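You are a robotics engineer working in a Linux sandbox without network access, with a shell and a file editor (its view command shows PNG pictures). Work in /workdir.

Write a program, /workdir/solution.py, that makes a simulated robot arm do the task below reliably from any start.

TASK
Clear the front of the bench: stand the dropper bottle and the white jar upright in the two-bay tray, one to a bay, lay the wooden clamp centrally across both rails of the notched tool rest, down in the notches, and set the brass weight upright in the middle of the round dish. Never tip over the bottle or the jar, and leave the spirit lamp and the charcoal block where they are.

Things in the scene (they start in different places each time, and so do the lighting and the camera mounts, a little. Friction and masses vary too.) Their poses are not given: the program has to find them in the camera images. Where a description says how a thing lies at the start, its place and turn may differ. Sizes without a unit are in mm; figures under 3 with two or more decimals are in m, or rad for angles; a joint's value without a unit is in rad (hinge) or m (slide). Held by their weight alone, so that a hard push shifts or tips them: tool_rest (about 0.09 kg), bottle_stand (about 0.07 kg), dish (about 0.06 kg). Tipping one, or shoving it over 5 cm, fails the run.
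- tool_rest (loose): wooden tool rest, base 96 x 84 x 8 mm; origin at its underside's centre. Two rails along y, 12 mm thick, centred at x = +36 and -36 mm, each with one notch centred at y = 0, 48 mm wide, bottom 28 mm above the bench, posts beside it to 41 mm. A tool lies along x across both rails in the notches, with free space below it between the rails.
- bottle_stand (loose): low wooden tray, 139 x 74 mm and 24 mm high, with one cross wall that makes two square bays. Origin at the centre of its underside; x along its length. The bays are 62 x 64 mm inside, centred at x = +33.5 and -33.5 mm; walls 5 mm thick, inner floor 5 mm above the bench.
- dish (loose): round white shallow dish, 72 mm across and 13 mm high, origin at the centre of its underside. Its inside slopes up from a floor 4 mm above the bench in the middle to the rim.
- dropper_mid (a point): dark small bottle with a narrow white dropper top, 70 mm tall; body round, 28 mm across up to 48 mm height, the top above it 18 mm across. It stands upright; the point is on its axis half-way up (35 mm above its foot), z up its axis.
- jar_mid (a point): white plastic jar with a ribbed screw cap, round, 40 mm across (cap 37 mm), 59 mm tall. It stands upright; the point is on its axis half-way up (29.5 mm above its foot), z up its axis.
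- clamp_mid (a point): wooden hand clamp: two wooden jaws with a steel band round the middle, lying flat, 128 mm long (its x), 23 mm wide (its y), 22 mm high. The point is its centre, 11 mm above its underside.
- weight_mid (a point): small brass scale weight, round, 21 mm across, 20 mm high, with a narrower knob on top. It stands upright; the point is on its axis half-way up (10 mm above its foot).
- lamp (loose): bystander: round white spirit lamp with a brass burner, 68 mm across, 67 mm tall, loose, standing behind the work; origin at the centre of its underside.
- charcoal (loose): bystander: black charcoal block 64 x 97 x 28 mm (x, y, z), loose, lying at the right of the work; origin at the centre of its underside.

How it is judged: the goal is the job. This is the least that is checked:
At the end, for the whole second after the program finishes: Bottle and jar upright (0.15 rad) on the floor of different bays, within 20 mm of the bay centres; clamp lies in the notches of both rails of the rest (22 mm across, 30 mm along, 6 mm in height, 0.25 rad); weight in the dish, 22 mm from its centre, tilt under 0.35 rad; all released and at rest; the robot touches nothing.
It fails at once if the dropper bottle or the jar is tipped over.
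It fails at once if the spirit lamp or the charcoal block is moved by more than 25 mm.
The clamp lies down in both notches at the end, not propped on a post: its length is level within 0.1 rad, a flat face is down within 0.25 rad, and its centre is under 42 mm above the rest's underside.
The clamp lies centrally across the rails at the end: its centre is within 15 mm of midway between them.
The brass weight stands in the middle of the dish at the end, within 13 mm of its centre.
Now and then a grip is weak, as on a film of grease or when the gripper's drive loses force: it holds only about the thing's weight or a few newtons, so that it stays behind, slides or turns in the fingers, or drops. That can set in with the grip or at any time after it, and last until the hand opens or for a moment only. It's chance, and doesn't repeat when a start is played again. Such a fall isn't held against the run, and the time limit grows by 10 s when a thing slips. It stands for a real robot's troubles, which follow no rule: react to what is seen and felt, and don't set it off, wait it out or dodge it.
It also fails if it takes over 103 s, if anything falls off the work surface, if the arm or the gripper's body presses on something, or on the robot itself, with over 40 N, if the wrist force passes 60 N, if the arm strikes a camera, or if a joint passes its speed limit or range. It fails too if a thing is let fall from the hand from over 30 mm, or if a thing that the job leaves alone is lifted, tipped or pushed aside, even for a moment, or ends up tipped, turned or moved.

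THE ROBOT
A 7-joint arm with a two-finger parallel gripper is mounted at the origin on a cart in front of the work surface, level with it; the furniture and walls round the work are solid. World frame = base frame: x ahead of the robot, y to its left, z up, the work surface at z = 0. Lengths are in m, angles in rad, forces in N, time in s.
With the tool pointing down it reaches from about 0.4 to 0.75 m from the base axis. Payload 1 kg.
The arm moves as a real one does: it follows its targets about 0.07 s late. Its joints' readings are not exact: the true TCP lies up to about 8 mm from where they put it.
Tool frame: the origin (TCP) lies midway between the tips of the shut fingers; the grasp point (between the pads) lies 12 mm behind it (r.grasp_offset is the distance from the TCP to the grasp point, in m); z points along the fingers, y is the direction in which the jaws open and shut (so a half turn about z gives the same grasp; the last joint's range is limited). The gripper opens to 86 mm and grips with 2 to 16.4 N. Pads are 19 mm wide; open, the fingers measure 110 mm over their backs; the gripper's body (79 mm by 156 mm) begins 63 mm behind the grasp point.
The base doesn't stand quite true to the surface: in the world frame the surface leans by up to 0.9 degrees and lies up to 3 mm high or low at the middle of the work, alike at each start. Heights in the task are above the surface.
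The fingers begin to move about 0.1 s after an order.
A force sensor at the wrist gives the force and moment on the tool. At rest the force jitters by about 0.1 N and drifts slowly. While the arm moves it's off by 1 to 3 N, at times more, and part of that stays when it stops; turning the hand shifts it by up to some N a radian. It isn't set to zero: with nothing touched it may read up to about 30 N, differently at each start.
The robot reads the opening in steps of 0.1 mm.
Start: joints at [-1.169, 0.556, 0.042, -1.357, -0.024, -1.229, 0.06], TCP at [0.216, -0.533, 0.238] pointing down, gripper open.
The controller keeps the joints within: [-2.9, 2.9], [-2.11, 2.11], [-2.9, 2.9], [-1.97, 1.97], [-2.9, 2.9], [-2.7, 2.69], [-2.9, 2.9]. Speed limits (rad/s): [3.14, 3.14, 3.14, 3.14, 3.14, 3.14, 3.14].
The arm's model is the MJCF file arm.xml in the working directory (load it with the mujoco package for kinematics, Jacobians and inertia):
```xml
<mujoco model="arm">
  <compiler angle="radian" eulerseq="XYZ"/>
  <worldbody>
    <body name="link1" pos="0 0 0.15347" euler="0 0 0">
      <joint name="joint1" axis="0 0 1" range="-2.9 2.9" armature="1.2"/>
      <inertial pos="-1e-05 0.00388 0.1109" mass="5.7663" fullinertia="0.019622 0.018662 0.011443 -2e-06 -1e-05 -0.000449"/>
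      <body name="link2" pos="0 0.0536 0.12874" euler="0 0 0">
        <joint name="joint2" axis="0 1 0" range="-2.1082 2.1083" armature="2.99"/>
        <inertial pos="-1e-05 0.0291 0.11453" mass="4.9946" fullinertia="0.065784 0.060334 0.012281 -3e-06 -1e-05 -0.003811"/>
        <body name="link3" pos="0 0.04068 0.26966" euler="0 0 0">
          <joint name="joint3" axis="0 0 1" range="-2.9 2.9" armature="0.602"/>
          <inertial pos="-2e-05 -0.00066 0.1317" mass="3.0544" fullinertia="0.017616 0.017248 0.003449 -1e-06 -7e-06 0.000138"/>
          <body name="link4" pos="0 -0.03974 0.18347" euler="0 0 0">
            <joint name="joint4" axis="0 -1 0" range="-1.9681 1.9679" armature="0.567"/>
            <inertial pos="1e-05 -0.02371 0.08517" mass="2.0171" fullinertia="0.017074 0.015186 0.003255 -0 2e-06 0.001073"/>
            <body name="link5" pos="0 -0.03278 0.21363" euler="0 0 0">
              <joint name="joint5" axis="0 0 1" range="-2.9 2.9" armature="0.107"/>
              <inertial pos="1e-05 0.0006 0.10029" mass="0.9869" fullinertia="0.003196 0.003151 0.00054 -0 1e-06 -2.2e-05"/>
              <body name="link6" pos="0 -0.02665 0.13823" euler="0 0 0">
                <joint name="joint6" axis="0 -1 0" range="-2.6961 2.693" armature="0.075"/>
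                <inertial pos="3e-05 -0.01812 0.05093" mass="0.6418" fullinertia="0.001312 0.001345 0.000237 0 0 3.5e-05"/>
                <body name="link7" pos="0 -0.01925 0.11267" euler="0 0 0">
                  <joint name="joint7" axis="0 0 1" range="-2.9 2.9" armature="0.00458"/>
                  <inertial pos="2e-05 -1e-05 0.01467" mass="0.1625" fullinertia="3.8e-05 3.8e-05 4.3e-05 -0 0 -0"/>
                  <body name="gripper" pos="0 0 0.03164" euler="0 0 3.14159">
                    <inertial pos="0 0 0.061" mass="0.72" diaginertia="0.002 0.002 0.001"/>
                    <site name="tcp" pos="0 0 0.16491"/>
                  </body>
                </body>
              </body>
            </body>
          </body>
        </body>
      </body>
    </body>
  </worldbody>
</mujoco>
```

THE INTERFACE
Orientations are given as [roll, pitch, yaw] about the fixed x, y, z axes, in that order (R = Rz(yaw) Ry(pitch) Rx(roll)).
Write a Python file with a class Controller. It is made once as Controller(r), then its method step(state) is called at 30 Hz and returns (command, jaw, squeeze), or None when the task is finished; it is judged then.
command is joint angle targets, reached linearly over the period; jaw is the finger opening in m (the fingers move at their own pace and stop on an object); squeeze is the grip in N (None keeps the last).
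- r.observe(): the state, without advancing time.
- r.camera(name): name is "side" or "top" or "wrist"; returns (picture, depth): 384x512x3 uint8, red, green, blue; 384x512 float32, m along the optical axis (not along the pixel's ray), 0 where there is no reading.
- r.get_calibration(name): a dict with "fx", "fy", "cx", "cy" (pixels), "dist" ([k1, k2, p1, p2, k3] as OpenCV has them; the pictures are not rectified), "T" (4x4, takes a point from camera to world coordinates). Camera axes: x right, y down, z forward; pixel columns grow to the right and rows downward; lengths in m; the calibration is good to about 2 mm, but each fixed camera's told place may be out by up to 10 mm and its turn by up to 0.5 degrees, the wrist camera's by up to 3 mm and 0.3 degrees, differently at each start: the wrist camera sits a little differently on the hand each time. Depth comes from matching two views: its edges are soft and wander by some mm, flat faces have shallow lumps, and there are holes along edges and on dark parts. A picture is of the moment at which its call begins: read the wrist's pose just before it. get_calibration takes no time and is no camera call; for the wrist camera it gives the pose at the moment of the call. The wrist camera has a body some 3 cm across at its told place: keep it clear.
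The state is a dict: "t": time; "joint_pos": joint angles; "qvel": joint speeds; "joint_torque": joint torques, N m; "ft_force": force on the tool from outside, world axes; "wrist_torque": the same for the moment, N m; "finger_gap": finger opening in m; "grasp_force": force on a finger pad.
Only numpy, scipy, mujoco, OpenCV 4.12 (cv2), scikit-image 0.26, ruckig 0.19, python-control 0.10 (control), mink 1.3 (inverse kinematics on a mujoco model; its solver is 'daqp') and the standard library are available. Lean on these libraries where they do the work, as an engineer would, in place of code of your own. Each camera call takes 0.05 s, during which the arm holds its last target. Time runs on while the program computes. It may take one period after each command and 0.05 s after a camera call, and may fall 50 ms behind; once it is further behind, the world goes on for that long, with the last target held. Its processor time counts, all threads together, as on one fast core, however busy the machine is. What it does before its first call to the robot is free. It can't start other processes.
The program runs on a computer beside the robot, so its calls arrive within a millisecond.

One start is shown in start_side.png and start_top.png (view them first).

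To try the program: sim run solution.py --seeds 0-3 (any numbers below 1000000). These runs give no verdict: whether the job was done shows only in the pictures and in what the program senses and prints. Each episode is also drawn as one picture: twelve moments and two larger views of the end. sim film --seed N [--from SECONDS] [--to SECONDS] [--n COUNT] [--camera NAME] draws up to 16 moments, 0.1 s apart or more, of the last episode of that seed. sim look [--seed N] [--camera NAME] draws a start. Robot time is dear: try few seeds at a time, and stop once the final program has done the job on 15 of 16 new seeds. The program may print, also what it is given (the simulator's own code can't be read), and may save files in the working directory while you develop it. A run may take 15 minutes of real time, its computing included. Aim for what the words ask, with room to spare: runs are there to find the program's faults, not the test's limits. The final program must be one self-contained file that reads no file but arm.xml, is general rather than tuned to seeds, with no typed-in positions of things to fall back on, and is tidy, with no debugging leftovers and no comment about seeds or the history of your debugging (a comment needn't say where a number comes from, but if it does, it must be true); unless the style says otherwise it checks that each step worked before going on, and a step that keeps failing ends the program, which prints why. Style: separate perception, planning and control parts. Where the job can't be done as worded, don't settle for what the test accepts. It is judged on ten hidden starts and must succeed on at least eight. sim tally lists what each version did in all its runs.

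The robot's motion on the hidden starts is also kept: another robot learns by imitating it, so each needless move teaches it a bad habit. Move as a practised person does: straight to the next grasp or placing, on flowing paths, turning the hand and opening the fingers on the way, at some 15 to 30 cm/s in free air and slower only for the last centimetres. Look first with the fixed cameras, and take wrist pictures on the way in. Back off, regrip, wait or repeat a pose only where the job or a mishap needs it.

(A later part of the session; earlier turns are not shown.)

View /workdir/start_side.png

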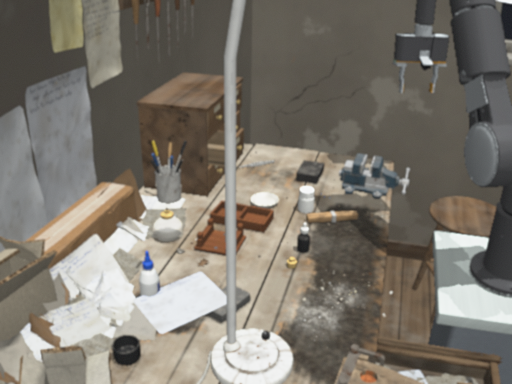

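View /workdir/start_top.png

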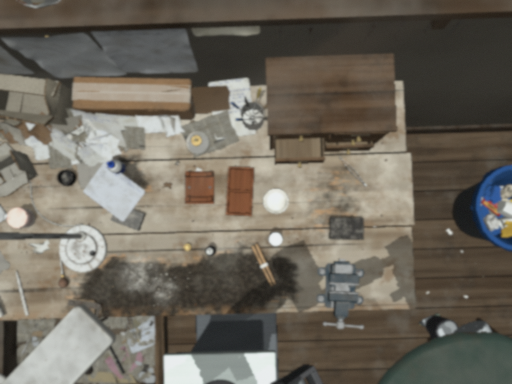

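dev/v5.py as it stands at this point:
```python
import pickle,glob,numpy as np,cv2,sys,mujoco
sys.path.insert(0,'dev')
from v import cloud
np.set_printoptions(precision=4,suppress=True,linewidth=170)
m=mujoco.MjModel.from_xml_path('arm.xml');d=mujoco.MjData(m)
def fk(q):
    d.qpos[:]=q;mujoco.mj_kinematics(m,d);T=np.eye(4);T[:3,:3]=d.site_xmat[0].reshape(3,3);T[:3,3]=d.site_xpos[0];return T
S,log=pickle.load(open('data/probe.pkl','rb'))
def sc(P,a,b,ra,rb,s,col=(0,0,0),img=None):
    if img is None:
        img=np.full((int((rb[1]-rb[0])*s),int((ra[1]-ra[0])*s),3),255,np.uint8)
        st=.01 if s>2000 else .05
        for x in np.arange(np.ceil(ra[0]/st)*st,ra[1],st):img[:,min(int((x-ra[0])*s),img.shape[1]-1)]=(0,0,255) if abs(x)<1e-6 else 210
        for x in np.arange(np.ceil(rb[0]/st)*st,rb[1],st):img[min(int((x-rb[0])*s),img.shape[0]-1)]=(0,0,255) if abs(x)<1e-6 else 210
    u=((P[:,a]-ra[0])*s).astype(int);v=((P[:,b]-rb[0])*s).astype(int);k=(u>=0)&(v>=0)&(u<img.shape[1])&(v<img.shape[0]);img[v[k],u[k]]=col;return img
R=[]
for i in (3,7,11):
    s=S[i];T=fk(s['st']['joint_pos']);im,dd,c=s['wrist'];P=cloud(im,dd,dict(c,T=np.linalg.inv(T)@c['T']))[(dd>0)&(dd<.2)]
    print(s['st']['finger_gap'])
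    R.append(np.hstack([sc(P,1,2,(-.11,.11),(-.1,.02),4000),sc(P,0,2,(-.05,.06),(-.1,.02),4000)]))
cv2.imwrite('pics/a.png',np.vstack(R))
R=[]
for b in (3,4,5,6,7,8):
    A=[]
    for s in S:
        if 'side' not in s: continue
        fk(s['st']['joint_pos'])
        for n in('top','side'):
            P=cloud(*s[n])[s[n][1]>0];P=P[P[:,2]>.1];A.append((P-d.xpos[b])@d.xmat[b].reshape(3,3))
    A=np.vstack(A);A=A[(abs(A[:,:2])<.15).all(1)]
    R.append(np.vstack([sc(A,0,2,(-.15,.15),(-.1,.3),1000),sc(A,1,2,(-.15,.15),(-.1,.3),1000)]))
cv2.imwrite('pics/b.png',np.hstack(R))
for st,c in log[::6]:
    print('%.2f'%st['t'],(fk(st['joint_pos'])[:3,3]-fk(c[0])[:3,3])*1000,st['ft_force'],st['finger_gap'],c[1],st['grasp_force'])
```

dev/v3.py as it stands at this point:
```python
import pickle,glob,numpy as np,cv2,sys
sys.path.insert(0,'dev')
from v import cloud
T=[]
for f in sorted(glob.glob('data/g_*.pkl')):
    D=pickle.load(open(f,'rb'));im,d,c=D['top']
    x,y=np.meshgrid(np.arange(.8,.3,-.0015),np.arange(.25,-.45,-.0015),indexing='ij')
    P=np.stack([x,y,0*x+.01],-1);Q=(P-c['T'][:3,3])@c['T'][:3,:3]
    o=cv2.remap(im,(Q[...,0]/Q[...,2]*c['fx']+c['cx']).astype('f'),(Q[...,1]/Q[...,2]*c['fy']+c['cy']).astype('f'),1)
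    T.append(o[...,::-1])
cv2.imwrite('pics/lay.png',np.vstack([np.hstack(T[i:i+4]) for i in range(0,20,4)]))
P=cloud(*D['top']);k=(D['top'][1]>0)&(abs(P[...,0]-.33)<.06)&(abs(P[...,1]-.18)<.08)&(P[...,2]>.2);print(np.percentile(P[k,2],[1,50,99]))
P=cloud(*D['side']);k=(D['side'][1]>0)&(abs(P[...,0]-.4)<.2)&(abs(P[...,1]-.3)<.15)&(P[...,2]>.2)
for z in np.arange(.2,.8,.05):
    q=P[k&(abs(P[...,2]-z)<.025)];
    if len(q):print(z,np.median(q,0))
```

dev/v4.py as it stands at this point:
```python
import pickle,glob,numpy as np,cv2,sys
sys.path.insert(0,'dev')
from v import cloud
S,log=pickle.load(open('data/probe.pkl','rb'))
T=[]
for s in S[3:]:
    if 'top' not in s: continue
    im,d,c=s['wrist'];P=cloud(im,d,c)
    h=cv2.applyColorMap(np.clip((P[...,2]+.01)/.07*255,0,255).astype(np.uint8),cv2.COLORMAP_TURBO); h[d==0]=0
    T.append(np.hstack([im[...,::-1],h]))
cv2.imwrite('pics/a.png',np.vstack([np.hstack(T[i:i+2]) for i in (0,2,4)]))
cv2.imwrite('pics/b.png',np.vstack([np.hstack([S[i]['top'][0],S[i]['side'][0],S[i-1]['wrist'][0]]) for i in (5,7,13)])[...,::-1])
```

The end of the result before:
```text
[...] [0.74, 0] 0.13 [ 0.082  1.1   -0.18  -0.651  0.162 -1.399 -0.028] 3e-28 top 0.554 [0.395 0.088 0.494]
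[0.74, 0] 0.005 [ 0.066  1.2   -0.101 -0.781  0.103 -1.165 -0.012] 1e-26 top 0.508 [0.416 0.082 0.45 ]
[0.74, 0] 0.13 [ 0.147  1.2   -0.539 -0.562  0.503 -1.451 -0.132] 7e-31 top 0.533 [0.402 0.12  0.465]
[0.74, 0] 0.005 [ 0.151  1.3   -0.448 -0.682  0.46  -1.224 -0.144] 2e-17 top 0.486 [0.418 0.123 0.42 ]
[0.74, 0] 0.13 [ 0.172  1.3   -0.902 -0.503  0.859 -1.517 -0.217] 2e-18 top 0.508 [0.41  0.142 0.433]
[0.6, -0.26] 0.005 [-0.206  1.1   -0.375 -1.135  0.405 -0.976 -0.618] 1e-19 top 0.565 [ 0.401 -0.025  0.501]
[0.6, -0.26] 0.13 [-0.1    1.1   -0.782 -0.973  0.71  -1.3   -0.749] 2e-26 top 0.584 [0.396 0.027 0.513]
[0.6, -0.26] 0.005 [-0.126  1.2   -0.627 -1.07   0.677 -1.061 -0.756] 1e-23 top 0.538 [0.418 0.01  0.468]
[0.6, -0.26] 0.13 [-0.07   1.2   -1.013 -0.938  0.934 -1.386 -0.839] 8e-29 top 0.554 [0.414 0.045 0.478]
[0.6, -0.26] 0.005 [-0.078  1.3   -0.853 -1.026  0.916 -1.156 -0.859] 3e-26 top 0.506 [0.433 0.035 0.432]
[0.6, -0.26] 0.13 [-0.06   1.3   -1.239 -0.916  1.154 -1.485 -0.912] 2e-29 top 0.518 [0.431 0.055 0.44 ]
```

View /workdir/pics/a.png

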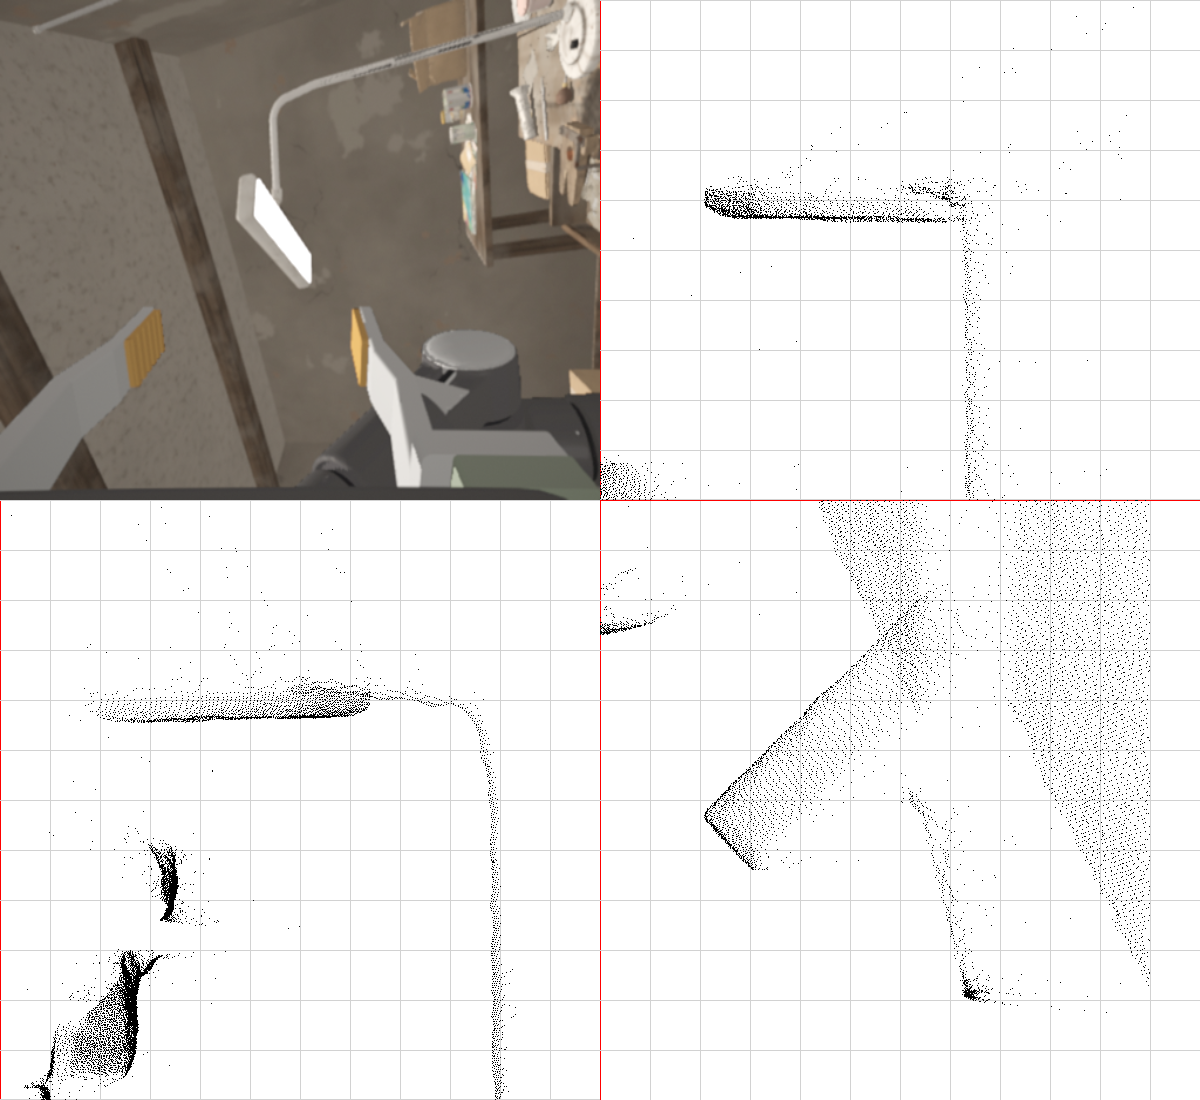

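```bash
cd /workdir; cat > dev/v7.py <<'E'
exec(open('dev/v5.py').read().split('R=[]')[0])
def flat(s):
    im,dd,c=s['wrist'];P=cloud(im,dd,c)[dd>.17];k=abs(P[:,2])<.008
    for t in(.005,.002,.001):
        A=np.c_[P[:,:2],np.ones(len(P))];w=np.linalg.lstsq(A[k],P[k,2],rcond=None)[0];k=abs(P[:,2]-A@w)<t
    print('plane',w,w@[.5,-.1,1]);P[:,2]-=A@w;return P
def near(s,u,v):
    return cloud(*s['wrist'])[v,u]
R=[]
for i,u,v,rad,zz in((7,181,205,.02,(.016,.03)),(7,298,238,.035,(.056,.07)),(3,238,272,.03,(.056,.066)),(7,300,65,.05,(.008,.02))):
    P=flat(S[i]);c=near(S[i],u,v)[:2]
    for _ in range(3):
        k=(np.hypot(*(P[:,:2]-c).T)<rad)&(P[:,2]>zz[0])&(P[:,2]<zz[1]);c=(np.percentile(P[k,:2],2,0)+np.percentile(P[k,:2],98,0))/2
    Q=np.c_[np.hypot(*(P[:,:2]-c).T),-P[:,2]];print(c)
    R.append(sc(Q,0,1,(0,.045),(-.075,.005),9000))
P=flat(S[7]);c=near(S[7],380,205)[:2];Q=P[(np.hypot(*(P[:,:2]-c).T)<.075)&(P[:,2]>.004)&(P[:,2]<.026)&(abs(P[:,1]-c[1])<.03)]
k=Q[:,2]>.014;Q[:,:2]-=Q[k,:2].mean(0);V=np.linalg.svd(Q[k,:2],full_matrices=False)[2];Q[:,:2]=Q[:,:2]@V.T;Q[:,2]*=-1
B=np.vstack([sc(Q,0,1,(-.07,.07),(-.02,.02),8000),sc(Q,0,2,(-.07,.07),(-.03,.005),8000)]);C=sc(Q,1,2,(-.02,.02),(-.03,.005),12000)
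A=np.hstack(R);I=np.full((A.shape[0]+B.shape[0],1650,3),255,np.uint8);I[:A.shape[0],:A.shape[1]]=A;I[A.shape[0]:,:B.shape[1]]=B;I[-C.shape[0]:,-C.shape[1]:]=C
cv2.imwrite('pics/a.png',I)
for s in S[2:]:flat(s)
for f in sorted(glob.glob('data/g_*.pkl')):
    s=pickle.load(open(f,'rb'));T=fk(s['st']['joint_pos']);im,dd,c=s['wrist'];P=cloud(im,dd,dict(c,T=np.linalg.inv(T)@c['T']))[(dd>0)&(dd<.17)]*1000
    o=[]
    for sg in(-1,1):
        F=P[P[:,1]*sg>0];pad=F[(F[:,2]>-22)&(F[:,2]<-8)];fr=F[(F[:,2]>-60)&(F[:,2]<-10)]
        xf=np.percentile(fr[:,0],85);yi=np.median(pad[abs(pad[:,0]-xf+9)<5,1])
        led=F[(abs(F[:,2]+28)<6)&(abs(F[:,1]-yi-sg*1.5)<.7)&(abs(F[:,0]-xf+9)<6)]
        o+=[xf,yi,np.percentile(led[:,2],30)]
    print(np.round(o,1),round((o[1]+o[4])/2,1))
E
python dev/v7.py
```

View /workdir/pics/a.png

```text
plane [ 0.0018 -0.0042 -0.0045] -0.0031775748832309006
[0.449  0.0298]
plane [ 0.0018 -0.0042 -0.0045] -0.0031775748832309006
[ 0.4519 -0.0688]
plane [ 0.0011 -0.0025 -0.0037] -0.0028613405637938068
[ 0.3715 -0.201 ]
plane [ 0.0018 -0.0042 -0.0045] -0.0031775748832309006
[ 0.5633 -0.0716]
plane [ 0.0018 -0.0042 -0.0045] -0.0031775748832309006
plane [ 0.0041 -0.     -0.0037] -0.001665686187274436
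plane [ 0.0011 -0.0025 -0.0037] -0.0028613405637938068
plane [ 0.0008 -0.0033 -0.0037] -0.0030264590794776562
plane [ 0.0017 -0.004  -0.0043] -0.0030519243201571275
plane [ 0.0024 -0.0043 -0.0047] -0.003022753432364372
plane [ 0.0018 -0.0042 -0.0045] -0.0031775748832309006
plane [ 0.0008 -0.0047 -0.0037] -0.0028609518323606913
plane [ 0.001  -0.0041 -0.0035] -0.0025679074897789144
plane [ 0.001  -0.0036 -0.0033] -0.002473720125251824
plane [ 0.0006 -0.0032 -0.0029] -0.002325840692509781
plane [ 0.0017 -0.0039 -0.0037] -0.0024522444687074168
plane [ 0.0029 -0.0049 -0.0046] -0.002614259113691126
[  8.7 -43.6 -29.4   9.2  42.  -29.7] -0.8
[  9.9 -41.6 -30.4  10.5  43.9 -30.4] 1.2
[  8.  -40.8 -30.    8.6  44.9 -29.7] 2.0
[  8.  -40.9 -28.6   8.1  44.3 -29. ] 1.7
[ 12.2 -40.9 -28.   12.3  44.5 -27.9] 1.8
[ 10.5 -41.4 -27.4  11.3  43.8 -27.2] 1.2
[ 10.  -40.5 -31.7  10.4  44.6 -31.8] 2.1
[  9.7 -42.4 -29.6  10.3  43.1 -29.9] 0.3
[  9.6 -40.7 -29.3  10.   44.9 -29.5] 2.1
[  9.5 -42.6 -29.6   9.6  42.9 -30.1] 0.1
[  8.3 -43.1 -27.8   8.8  42.  -28.1] -0.6
[ 11.  -42.  -30.9  11.1  43.8 -31. ] 0.9
[  7.8 -40.7 -28.2   8.   44.7 -28.4] 2.0
[ 10.2 -40.  -30.9  10.5  45.3 -31.3] 2.6
[  8.7 -41.  -29.9   9.1  44.5 -29.7] 1.7
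[  8.6 -42.2 -30.8   8.9  43.4 -31.2] 0.6
[ 12.1 -41.9 -31.1  12.1  43.4 -31.8] 0.7
[ 10.4 -44.4 -30.7  10.7  41.4 -30.8] -1.5
[  8.6 -40.9 -31.4   8.8  43.9 -31.7] 1.5
[  9.4 -43.4 -29.    9.4  42.3 -29.2] -0.6
```

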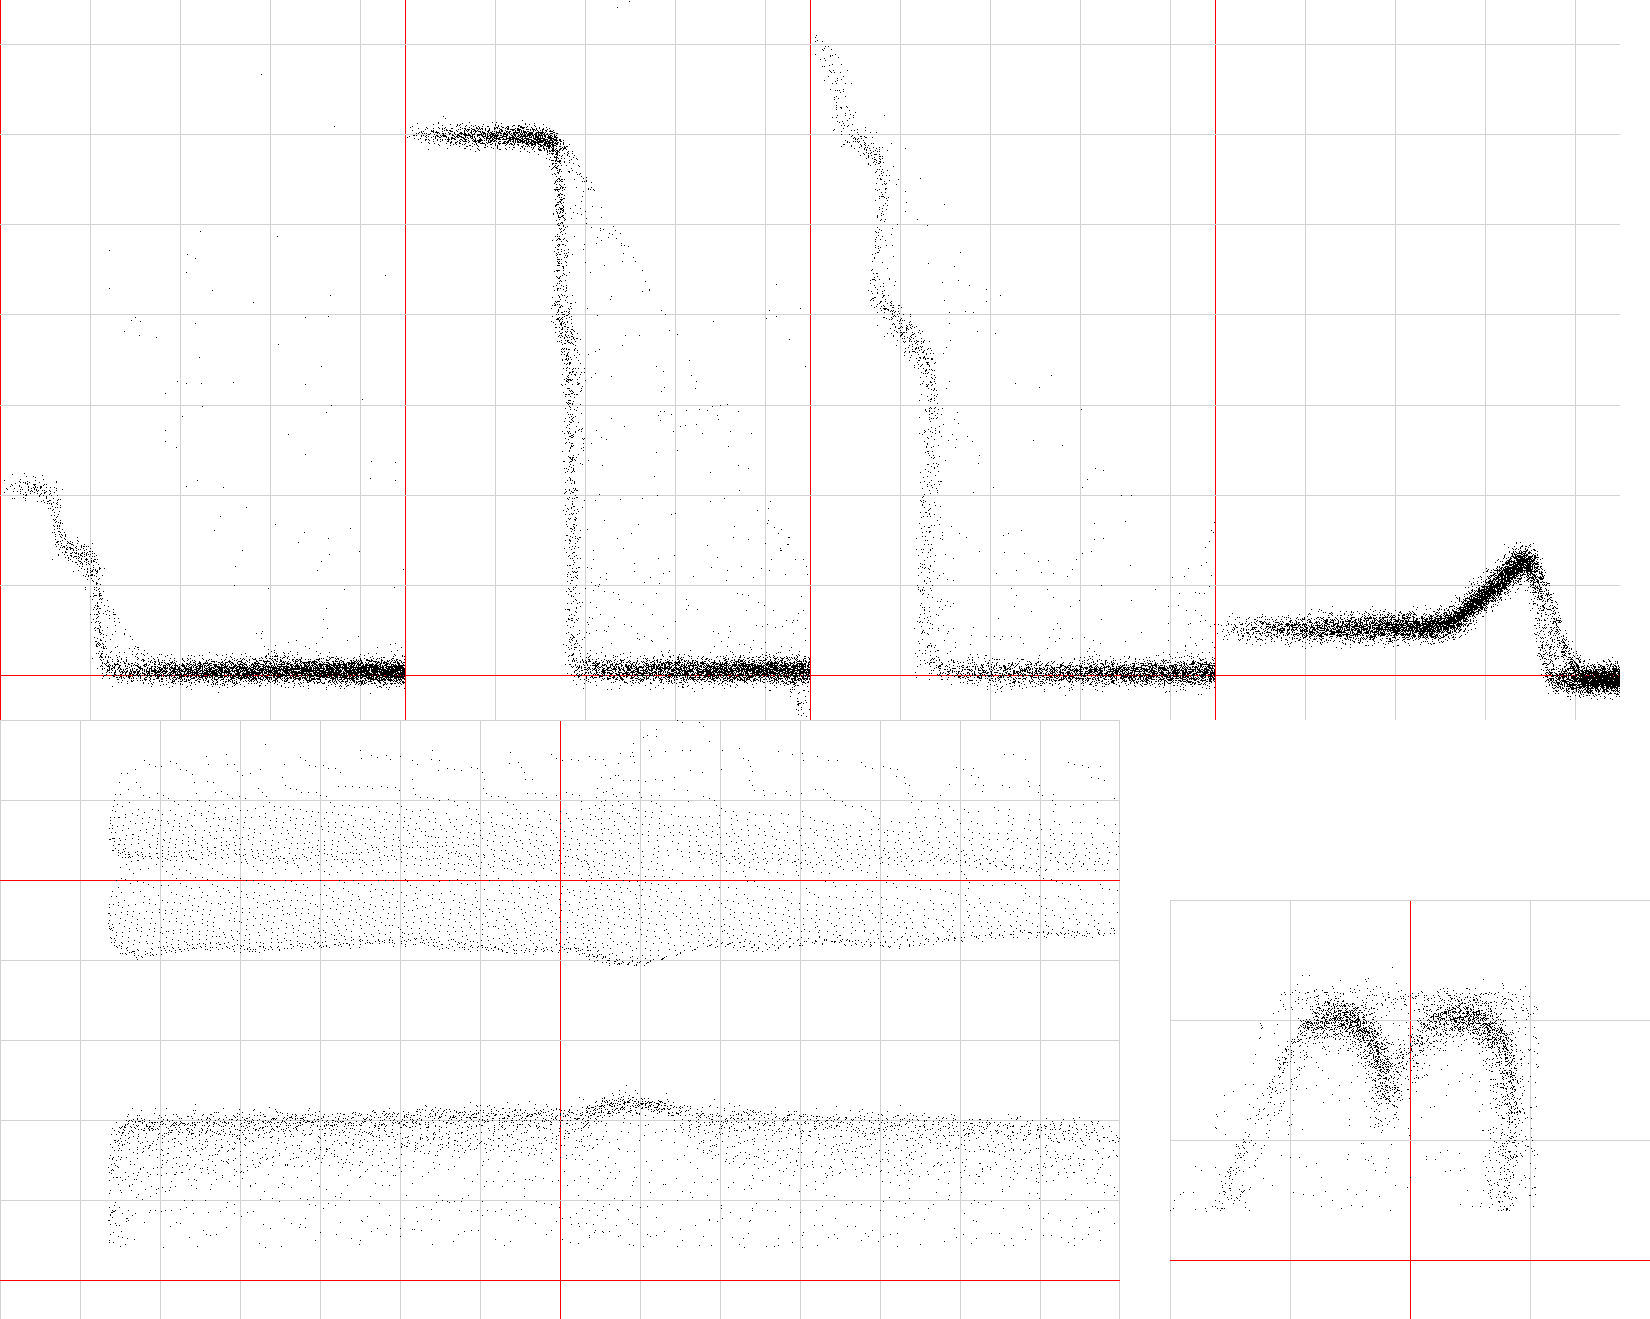

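```bash
cd /workdir; mkdir -p parts; cat > parts/0_head.py <<'E'
"""Clear the front of the bench: bottle and jar into the tray, clamp onto the rest, weight into the dish.

Perception  finds everything with the top camera, then fits solid models to wrist depth on the move.
Planning    chooses the order, the hand's turn and arched paths against a height map of the bench.
Control     follows the paths, watches grip and wrist force, checks each step and recovers from slips.

A pose is (x, y, z, yaw, pitch), with R = Rz(yaw) Ry(pitch). A thing's origin is the centre of its
underside. The hand's origin is the TCP, with x towards the wrist camera and z back along the fingers,
so that pitch 0 points straight down. Lengths are in m unless a name or a comment says mm.
"""
import itertools
from collections import Counter, deque
from dataclasses import dataclass

import cv2
import mink
import mujoco
import numpy as np
import ruckig
from scipy.optimize import least_squares
from scipy.spatial.transform import Rotation

cv2.setNumThreads(1)

DT = 1 / 30
MM = 1e-3


class Mishap(Exception):
    """A step did not work, but may be tried again."""


class GiveUp(Exception):
    """The job cannot be finished."""


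# ======================================================================================================
# Geometry and models
# ======================================================================================================

def rotation(pose):
    """Rotation matrix of a pose, or of each of an array of poses."""
    pose = np.asarray(pose)
    cy, sy, cp, sp = np.cos(pose[..., 3]), np.sin(pose[..., 3]), np.cos(pose[..., 4]), np.sin(pose[..., 4])
    rows = [cy * cp, -sy, cy * sp, sy * cp, cy, sy * sp, -sp, 0 * cp, cp]
    return np.stack(rows, -1).reshape(pose.shape[:-1] + (3, 3))


def to_world(pose, points):
    return points @ np.swapaxes(rotation(pose), -1, -2) + pose[..., None, :3]


def to_local(pose, points):
    return (points - pose[..., None, :3]) @ rotation(pose)


def holding(hand, grip):
    """Pose of a held thing. A grip is the thing's (x, z, pitch) in the hand's frame."""
    hand, grip = np.asarray(hand), np.asarray(grip)
    offset = np.stack([grip[..., 0], 0 * grip[..., 0], grip[..., 1]], -1)
    place = hand[..., :3] + (rotation(hand) @ offset[..., None])[..., 0]
    pitch = hand[..., 4] + grip[..., 2]
    return np.concatenate([place, np.stack([hand[..., 3] + 0 * pitch, pitch], -1)], -1)


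def hand_for(pose, grip):
    """Pose of the hand that holds a thing at `pose` with `grip`."""
    hand = pose - np.array([0, 0, 0, 0, grip[2]])
    hand[..., :3] -= rotation(hand) @ np.array([grip[0], 0, grip[1]])
    return hand


def lattice(*axes):
    return np.stack(np.meshgrid(*axes, indexing="ij"), -1).reshape(-1, len(axes))


def thin(points, count):
    return points[np.linspace(0, len(points) - 1, min(count, len(points))).astype(int)]


def slab(*excess):
    """Signed distance to a box or a drum, given how far a point lies outside it along each axis."""
    outside = np.sqrt(sum(np.maximum(e, 0) ** 2 for e in excess))
    return outside + np.minimum(np.maximum.reduce(excess), 0)


def box(x, y, z, length, width, bottom, top):
    return slab(abs(x) - length / 2, abs(y) - width / 2, np.maximum(bottom - z, z - top))


def drums(x, y, z, *tiers):
    """A stack of round tiers, each given as (diameter, top)."""
    radius = np.hypot(x, y)
    return np.minimum.reduce([slab(radius - across / 2, np.maximum(-z, z - top)) for across, top in tiers])


def tray_mm(x, y, z):
    return np.maximum(box(x, y, z, 139, 74, 0, 24), -box(abs(x) - 33.5, y, z, 62, 64, 5, 99))


def rest_mm(x, y, z):
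    rails = np.maximum(box(abs(x) - 36, y, z, 12, 76, 0, 41), -box(x, y, z, 200, 48, 28, 99))
    return np.minimum(box(x, y, z, 96, 84, 0, 8), rails)


def dish_mm(x, y, z):
    inside = 4.5 + 0.9 * np.maximum(np.hypot(x, y) - 26, 0)
    return np.maximum(drums(x, y, z, (72, 13)), 0.8 * (z - inside))


def clamp_mm(x, y, z):
    return np.minimum(box(x, y, z, 128, 20, 1, 21), box(x, y, z, 12, 23, 0, 22))


def bottle_mm(x, y, z):
    return drums(x, y, z, (28, 39), (18, 59), (7, 70))


def jar_mm(x, y, z):
    return drums(x, y, z, (39, 41), (37, 59))


def weight_mm(x, y, z):
    return drums(x, y, z, (21, 13.5), (12, 20))


class Shape:
    """A solid, given by its signed distance in mm, with sample points on its skin and just under it."""

    def __init__(self, distance_mm, size_mm, colour):
        self.distance_mm = distance_mm
        self.size = np.array(size_mm) * MM
        self.colour = colour
        self.round = size_mm[0] == size_mm[1]
        self.radius = np.linalg.norm(self.size[:2]) / 2 if not self.round else self.size[0] / 2
        half = self.size / 2
        grid = lattice(*(np.linspace(-h, h, int(2 * h / MM) + 1) for h in half)) + [0, 0, half[2]]
        grid = np.random.default_rng(0).permutation(grid)
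        distance = self.distance(grid)
        self.skin = grid[abs(distance) < 0.6 * MM][:4000]
        self.core = grid[abs(distance + 2 * MM) < 0.6 * MM][:600]

    def distance(self, points):
        return self.distance_mm(*np.moveaxis(points / MM, -1, 0)) * MM


SHAPES = {
    "tray": Shape(tray_mm, (139, 74, 24), "red"),
    "rest": Shape(rest_mm, (96, 84, 41), "red"),
    "jar": Shape(jar_mm, (40, 40, 59), "white"),
    "dish": Shape(dish_mm, (72, 72, 13), "white"),
    "clamp": Shape(clamp_mm, (128, 23, 22), None),
    "bottle": Shape(bottle_mm, (28, 28, 70), None),
    "weight": Shape(weight_mm, (21, 21, 20), "yellow"),
}


@dataclass(frozen=True)
class Item:
    """How a thing is moved."""
    holder: str
    seat: float     # height of its underside in the holder
    tips: float     # height of the fingertips above its underside
    play: float     # how far from its place it may end up


ITEMS = {
    "bottle": Item("tray", 5 * MM, 24 * MM, 15 * MM),
    "jar": Item("tray", 5 * MM, 24 * MM, 15 * MM),
    "clamp": Item("rest", 28 * MM, 3.5 * MM, 11 * MM),
    "weight": Item("dish", 4 * MM, 2.5 * MM, 9 * MM),
}
BAY_OFFSET = 33.5 * MM

JAW_MAX = 86 * MM
FINGER_THICKNESS = 12 * MM
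FINGER_HALF_WIDTH = 9.5 * MM
BODY_HALF = np.array([39.5, 78]) * MM
BODY_HEIGHT = 74.5 * MM     # of the gripper's body above the TCP
REACH = (0.33, 0.76)        # distances from the base axis within which things are looked for


E
cat > parts/1_perc.py <<'E'
# ======================================================================================================
# Perception
# ======================================================================================================

class Camera:
    """Turns a camera's depth pictures into points, and points into pixels."""

    def __init__(self, calibration, stride):
        c = calibration
        self.matrix = np.array([[c["fx"], 0, c["cx"]], [0, c["fy"], c["cy"]], [0, 0, 1]])
        self.dist = np.asarray(c["dist"], float)
        self.stride = stride
        rows, cols = np.mgrid[0:384:stride, 0:512:stride].astype(np.float32)
        flat = cv2.undistortPoints(np.dstack([cols, rows]).reshape(-1, 1, 2), self.matrix, self.dist)
        self.rays = np.dstack([flat.reshape(rows.shape + (2,)), np.ones_like(rows)])

    def points(self, depth, frame):
        """The points of a depth picture, and the mask of pixels they come from: no holes, no smeared edges."""
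        smooth = cv2.medianBlur(depth, 3)
        step = cv2.morphologyEx(smooth, cv2.MORPH_GRADIENT, np.ones((3, 3), np.uint8))
        valid = ((depth > 0) & (step < 0.06 * depth))[::self.stride, ::self.stride]
        local = self.rays[valid] * smooth[::self.stride, ::self.stride][valid][:, None]
        return local @ frame[:3, :3].T + frame[:3, 3], valid

    def project(self, points, frame):
        """Pixel (column, row) and depth of each point."""
        local = (points - frame[:3, 3]) @ frame[:3, :3]
        flat = local[:, :2] / np.maximum(local[:, 2:], MM)
        flat *= 1 + self.dist[0] * (flat ** 2).sum(1, keepdims=True)
        return np.rint(flat @ self.matrix[:2, :2] + self.matrix[:2, 2]).astype(int), local[:, 2]


def fit_bench(points, tolerance):
    """The bench as (a, b, c) of the plane z = a x + b y + c."""
    points = thin(points[abs(points[:, 2]) < 0.03], 3000)
    if len(points) < 100:
        return None
    basis = np.c_[points[:, :2], np.ones(len(points))]
    plane = np.array([0, 0, np.percentile(points[:, 2], 35)])
    for band in (6 * MM + tolerance, 2 * MM + tolerance, tolerance, tolerance):
        near = abs(points[:, 2] - basis @ plane) < band
        plane = np.linalg.lstsq(basis[near], points[near, 2], rcond=None)[0]
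    return plane


def level(plane, points):
    """Height of a plane below each point."""
    return points[..., :2] @ plane[:2] + plane[2]


class Grid:
    """The cells of the maps of the bench: rows run along x, columns along y."""
    CELL = 3 * MM
    ORIGIN = np.array([0.15, -0.66])
    SHAPE = (260, 380)

    @classmethod
    def cells(cls, points):
        index = np.rint((points[..., :2] - cls.ORIGIN) / cls.CELL).astype(int)
        return np.clip(index[..., 0], 0, cls.SHAPE[0] - 1), np.clip(index[..., 1], 0, cls.SHAPE[1] - 1)

    @classmethod
    def centres(cls):
        return np.dstack(np.indices(cls.SHAPE)) * cls.CELL + cls.ORIGIN

    @classmethod
    def average(cls, points, values):
        """A map of the local mean of the points' values."""
        flat = np.ravel_multi_index(cls.cells(points), cls.SHAPE)
        total, count = (cv2.GaussianBlur(np.bincount(flat, w, np.prod(cls.SHAPE)).reshape(cls.SHAPE)
                                         .astype(np.float32), (0, 0), 0.8) for w in (values, None))
        return total / (count + 0.02)

    @classmethod
    def widen(cls, heights, margin):
        size = 2 * round(margin / cls.CELL) + 1
        return cv2.dilate(heights, cv2.getStructuringElement(cv2.MORPH_ELLIPSE, (size, size)))


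class Survey:
    """The first look: finds the things in the top camera's picture and maps whatever else stands about."""
    RIM = 9 * MM            # bare bench expected round a thing
    HEADROOM = 0.33         # anything higher hangs above the hand
    COLOUR_WEIGHT = 0.6
    MIN_SCORE = 0.45

    def __init__(self):
        self.templates = {name: self._templates(shape) for name, shape in SHAPES.items()}

    def _templates(self, shape):
        """For each yaw: the height map the top camera would see, the footprint, and the window to compare."""
        reach = int((shape.radius + self.RIM) / Grid.CELL) + 1
        templates = []
        for yaw in [0.0] if shape.round else np.arange(-np.pi / 2, np.pi / 2, np.pi / 20):
            skin = to_world(np.array([0, 0, 0, yaw, 0]), shape.skin)
            fine = np.zeros((3 * (2 * reach + 1),) * 2, np.float32)
            np.maximum.at(fine, tuple(np.rint(3 * skin[:, :2] / Grid.CELL).astype(int).T + 3 * reach + 1), skin[:, 2])
            fine = cv2.morphologyEx(fine, cv2.MORPH_CLOSE, np.ones((5, 5), np.uint8))
            heights, foot = (cv2.GaussianBlur(a.astype(np.float32), (0, 0), 4)[1::3, 1::3] for a in (fine, fine > 0))
            window = Grid.widen((foot > 0.5).astype(np.float32), self.RIM)
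            templates.append((yaw, heights, foot, window))
        return templates

    @staticmethod
    def _colours(points, rgb, on_bench):
        """Maps, from 0 to 1, of how much whiter, redder and yellower than the bench each cell is."""
        r, g, b = np.log((rgb + 8.0) / (np.percentile(rgb[on_bench][::7], 65, axis=0) + 8.0)).T
        cues = {"white": (b - 0.12) / 0.15, "red": (r - g - 0.12) / 0.15,
                "yellow": np.minimum((g - b - 0.08) / 0.15, (g + 0.5) / 0.2)}
        return {name: Grid.average(points, np.clip(cue, 0, 1)) for name, cue in cues.items()}

    @staticmethod
    def _likeness(image, template, window):
        """1 where the image equals the template within the window, 0 where it is blank."""
        template = template * window
        cross = cv2.filter2D(image, -1, template)
        return (2 * cross - cv2.filter2D(image * image, -1, window)) / (template * template).sum()

    def run(self, camera, picture, depth, frame, hand):
        """Returns the pose of each thing, and the height map of everything else."""
        points, valid = camera.points(depth, frame)
        on_hand = (np.hypot(*(points[:, :2] - hand[:2]).T) < 0.14) & (points[:, 2] > hand[2] - 0.03)
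        keep = (points[:, 2] > -0.04) & (points[:, 2] < self.HEADROOM) & ~on_hand
        points, rgb = points[keep], picture[valid][keep]
        distance = np.hypot(*points[:, :2].T)
        in_reach = (distance > REACH[0]) & (distance < REACH[1]) & (points[:, 0] > abs(points[:, 1]))
        plane = fit_bench(points[in_reach], 4 * MM)
        if plane is None:
            raise GiveUp("the top camera does not show the bench")
        points[:, 2] -= level(plane, points)
        heights = Grid.average(points, np.maximum(points[:, 2], -3 * MM))
        colours = self._colours(points, rgb, in_reach & (abs(points[:, 2]) < 4 * MM))

        centres = Grid.centres()
        distance = np.linalg.norm(centres, axis=-1)
        open_cells = (distance > REACH[0]) & (distance < REACH[1]) & (centres[..., 0] > abs(centres[..., 1]))
        poses = {}
        for name, shape in SHAPES.items():
            best = (-np.inf,)
            for yaw, template, foot, window in self.templates[name]:
                score = self._likeness(heights, template, window)
                if shape.colour:
                    score += self.COLOUR_WEIGHT * (self._likeness(colours[shape.colour], foot, window) - score)
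                score[~open_cells] = -np.inf
                cell = np.unravel_index(score.argmax(), Grid.SHAPE)
                if score[cell] > best[0]:
                    best = (score[cell], cell, yaw, window)
            score, cell, yaw, window = best
            if score < self.MIN_SCORE:
                raise GiveUp(f"the top camera does not show the {name}")
            poses[name] = np.array([*centres[cell], 0, yaw, 0])
            covered = tuple((np.argwhere(window > 0) - len(window) // 2 + cell).T)
            for layer in (heights, *colours.values(), open_cells):
                layer[covered] = 0
        return poses, np.where(heights > 7 * MM, heights, 0).astype(np.float32)


E
cat > dev/ts.py <<'E'
import pickle,glob,time
src=open('parts/0_head.py').read()+open('parts/1_perc.py').read()
src=src.replace("            score, cell, yaw, window = best\n","            score, cell, yaw, window = best\n            DBG.append((name,score,self.second(heights,colours,name,cell,open_cells)))\n")
t=time.time();exec(src);sv=Survey();print('init',time.time()-t)
def second(heights,colours,name,cell,open_cells):
    b=-9;shape=SHAPES[name];c=Grid.centres()
    ok=open_cells&(np.linalg.norm(c-c[cell],axis=-1)>max(.03,shape.radius))
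    for yaw,template,foot,window in sv.templates[name]:
        s=sv._likeness(heights,template,window)
        if shape.colour:s+=sv.COLOUR_WEIGHT*(sv._likeness(colours[shape.colour],foot,window)-s)
        b=max(b,s[ok].max())
    return b
sv.second=second;T=[];sv.MIN_SCORE=-9
for f in sorted(glob.glob('data/g_*.pkl')):
    D=pickle.load(open(f,'rb'));im,d,c=D['top'];DBG=[];t=time.time();cam=Camera(c,1)
    poses,H=sv.run(cam,im,d,c['T'],np.array([.216,-.53,.23,0,0]))
    print('%.2f'%(time.time()-t),' '.join('%s %.2f/%.2f'%x for x in DBG))
    I=cv2.resize(im[...,::-1],None,fx=2,fy=2)
    for n,p in poses.items():
        s=SHAPES[n].size/2;o=np.array([[-1,-1,2],[1,-1,2],[1,1,2],[-1,1,2]])*s
        cv2.polylines(I,[(cam.project(to_world(p,o),c['T'])[0]*2).astype(np.int32)],True,(0,255,0))
    T.append(I[260:600,260:720])
cv2.imwrite('pics/a.png',np.vstack([np.hstack(T[i:i+4]) for i in range(0,20,4)]))
cv2.imwrite('pics/b.png',cv2.resize(cv2.applyColorMap(np.clip(np.sqrt(H/.3)*255,0,255).astype(np.uint8),cv2.COLORMAP_TURBO)[::-1,::-1],None,fx=3,fy=3))
E
python dev/ts.py
```

View /workdir/pics/a.png

View /workdir/pics/b.png

```text
init 0.528282880783081
1.87 tray 0.73/0.26 rest 0.87/0.30 jar 0.94/0.58 dish 0.92/0.47 clamp 0.85/0.53 bottle 0.97/0.67 weight 0.87/0.29
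1.88 tray 0.79/0.29 rest 0.89/0.29 jar 0.98/0.58 dish 0.92/0.37 clamp 0.93/0.55 bottle 0.95/0.66 weight 0.86/0.24
1.88 tray 0.74/0.20 rest 0.87/0.26 jar 0.91/0.58 dish 0.92/0.32 clamp 0.90/0.54 bottle 0.96/0.67 weight 0.87/0.26
1.89 tray 0.77/0.24 rest 0.88/0.24 jar 0.94/0.59 dish 0.90/0.35 clamp 0.91/0.71 bottle 0.98/0.66 weight 0.89/0.28
1.87 tray 0.80/0.22 rest 0.87/0.26 jar 0.97/0.56 dish 0.94/0.47 clamp 0.91/0.55 bottle 0.91/0.67 weight 0.93/0.25
1.87 tray 0.80/0.25 rest 0.85/0.24 jar 0.95/0.59 dish 0.94/0.37 clamp 0.90/0.63 bottle 0.93/0.65 weight 0.96/0.24
1.88 tray 0.80/0.28 rest 0.75/0.22 jar 0.93/0.60 dish 0.90/0.39 clamp 0.91/0.60 bottle 0.93/0.65 weight 0.90/0.32
1.88 tray 0.79/0.21 rest 0.86/0.29 jar 0.97/0.58 dish 0.91/0.31 clamp 0.86/0.51 bottle 0.95/0.65 weight 0.94/0.29
1.86 tray 0.77/0.24 rest 0.90/0.35 jar 0.95/0.58 dish 0.88/0.42 clamp 0.90/0.53 bottle 0.94/0.67 weight 0.91/0.29
1.88 tray 0.73/0.26 rest 0.87/0.27 jar 0.97/0.58 dish 0.96/0.38 clamp 0.90/0.58 bottle 0.98/0.67 weight 0.92/0.29
1.89 tray 0.77/0.27 rest 0.86/0.30 jar 0.97/0.59 dish 0.95/0.38 clamp 0.78/0.61 bottle 0.97/0.65 weight 0.93/0.26
1.93 tray 0.81/0.32 rest 0.86/0.27 jar 0.97/0.59 dish 0.92/0.37 clamp 0.91/0.62 bottle 0.93/0.66 weight 0.92/0.27
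1.94 tray 0.81/0.31 rest 0.87/0.23 jar 0.94/0.62 dish 0.89/0.47 clamp 0.92/0.53 bottle 0.97/0.67 weight 0.92/0.26
1.89 tray 0.78/0.26 rest 0.87/0.24 jar 0.97/0.57 dish 0.91/0.41 clamp 0.87/0.49 bottle 0.97/0.64 weight 0.95/0.24
1.90 tray 0.76/0.27 rest 0.85/0.28 jar 0.97/0.58 dish 0.92/0.32 clamp 0.92/0.54 bottle 0.90/0.64 weight 0.86/0.24
1.90 tray 0.77/0.23 rest 0.87/0.22 jar 0.98/0.58 dish 0.92/0.41 clamp 0.93/0.50 bottle 0.95/0.66 weight 0.95/0.30
1.89 tray 0.74/0.35 rest 0.87/0.28 jar 0.96/0.59 dish 0.95/0.37 clamp 0.90/0.52 bottle 0.96/0.68 weight 0.77/0.24
1.87 tray 0.72/0.28 rest 0.88/0.33 jar 0.97/0.59 dish 0.86/0.36 clamp 0.91/0.52 bottle 0.93/0.68 weight 0.85/0.26
1.87 tray 0.73/0.30 rest 0.85/0.28 jar 0.94/0.58 dish 0.91/0.32 clamp 0.90/0.50 bottle 0.98/0.67 weight 0.90/0.27
1.89 tray 0.76/0.27 rest 0.85/0.26 jar 0.97/0.59 dish 0.91/0.38 clamp 0.90/0.46 bottle 0.97/0.65 weight 0.86/0.26
```

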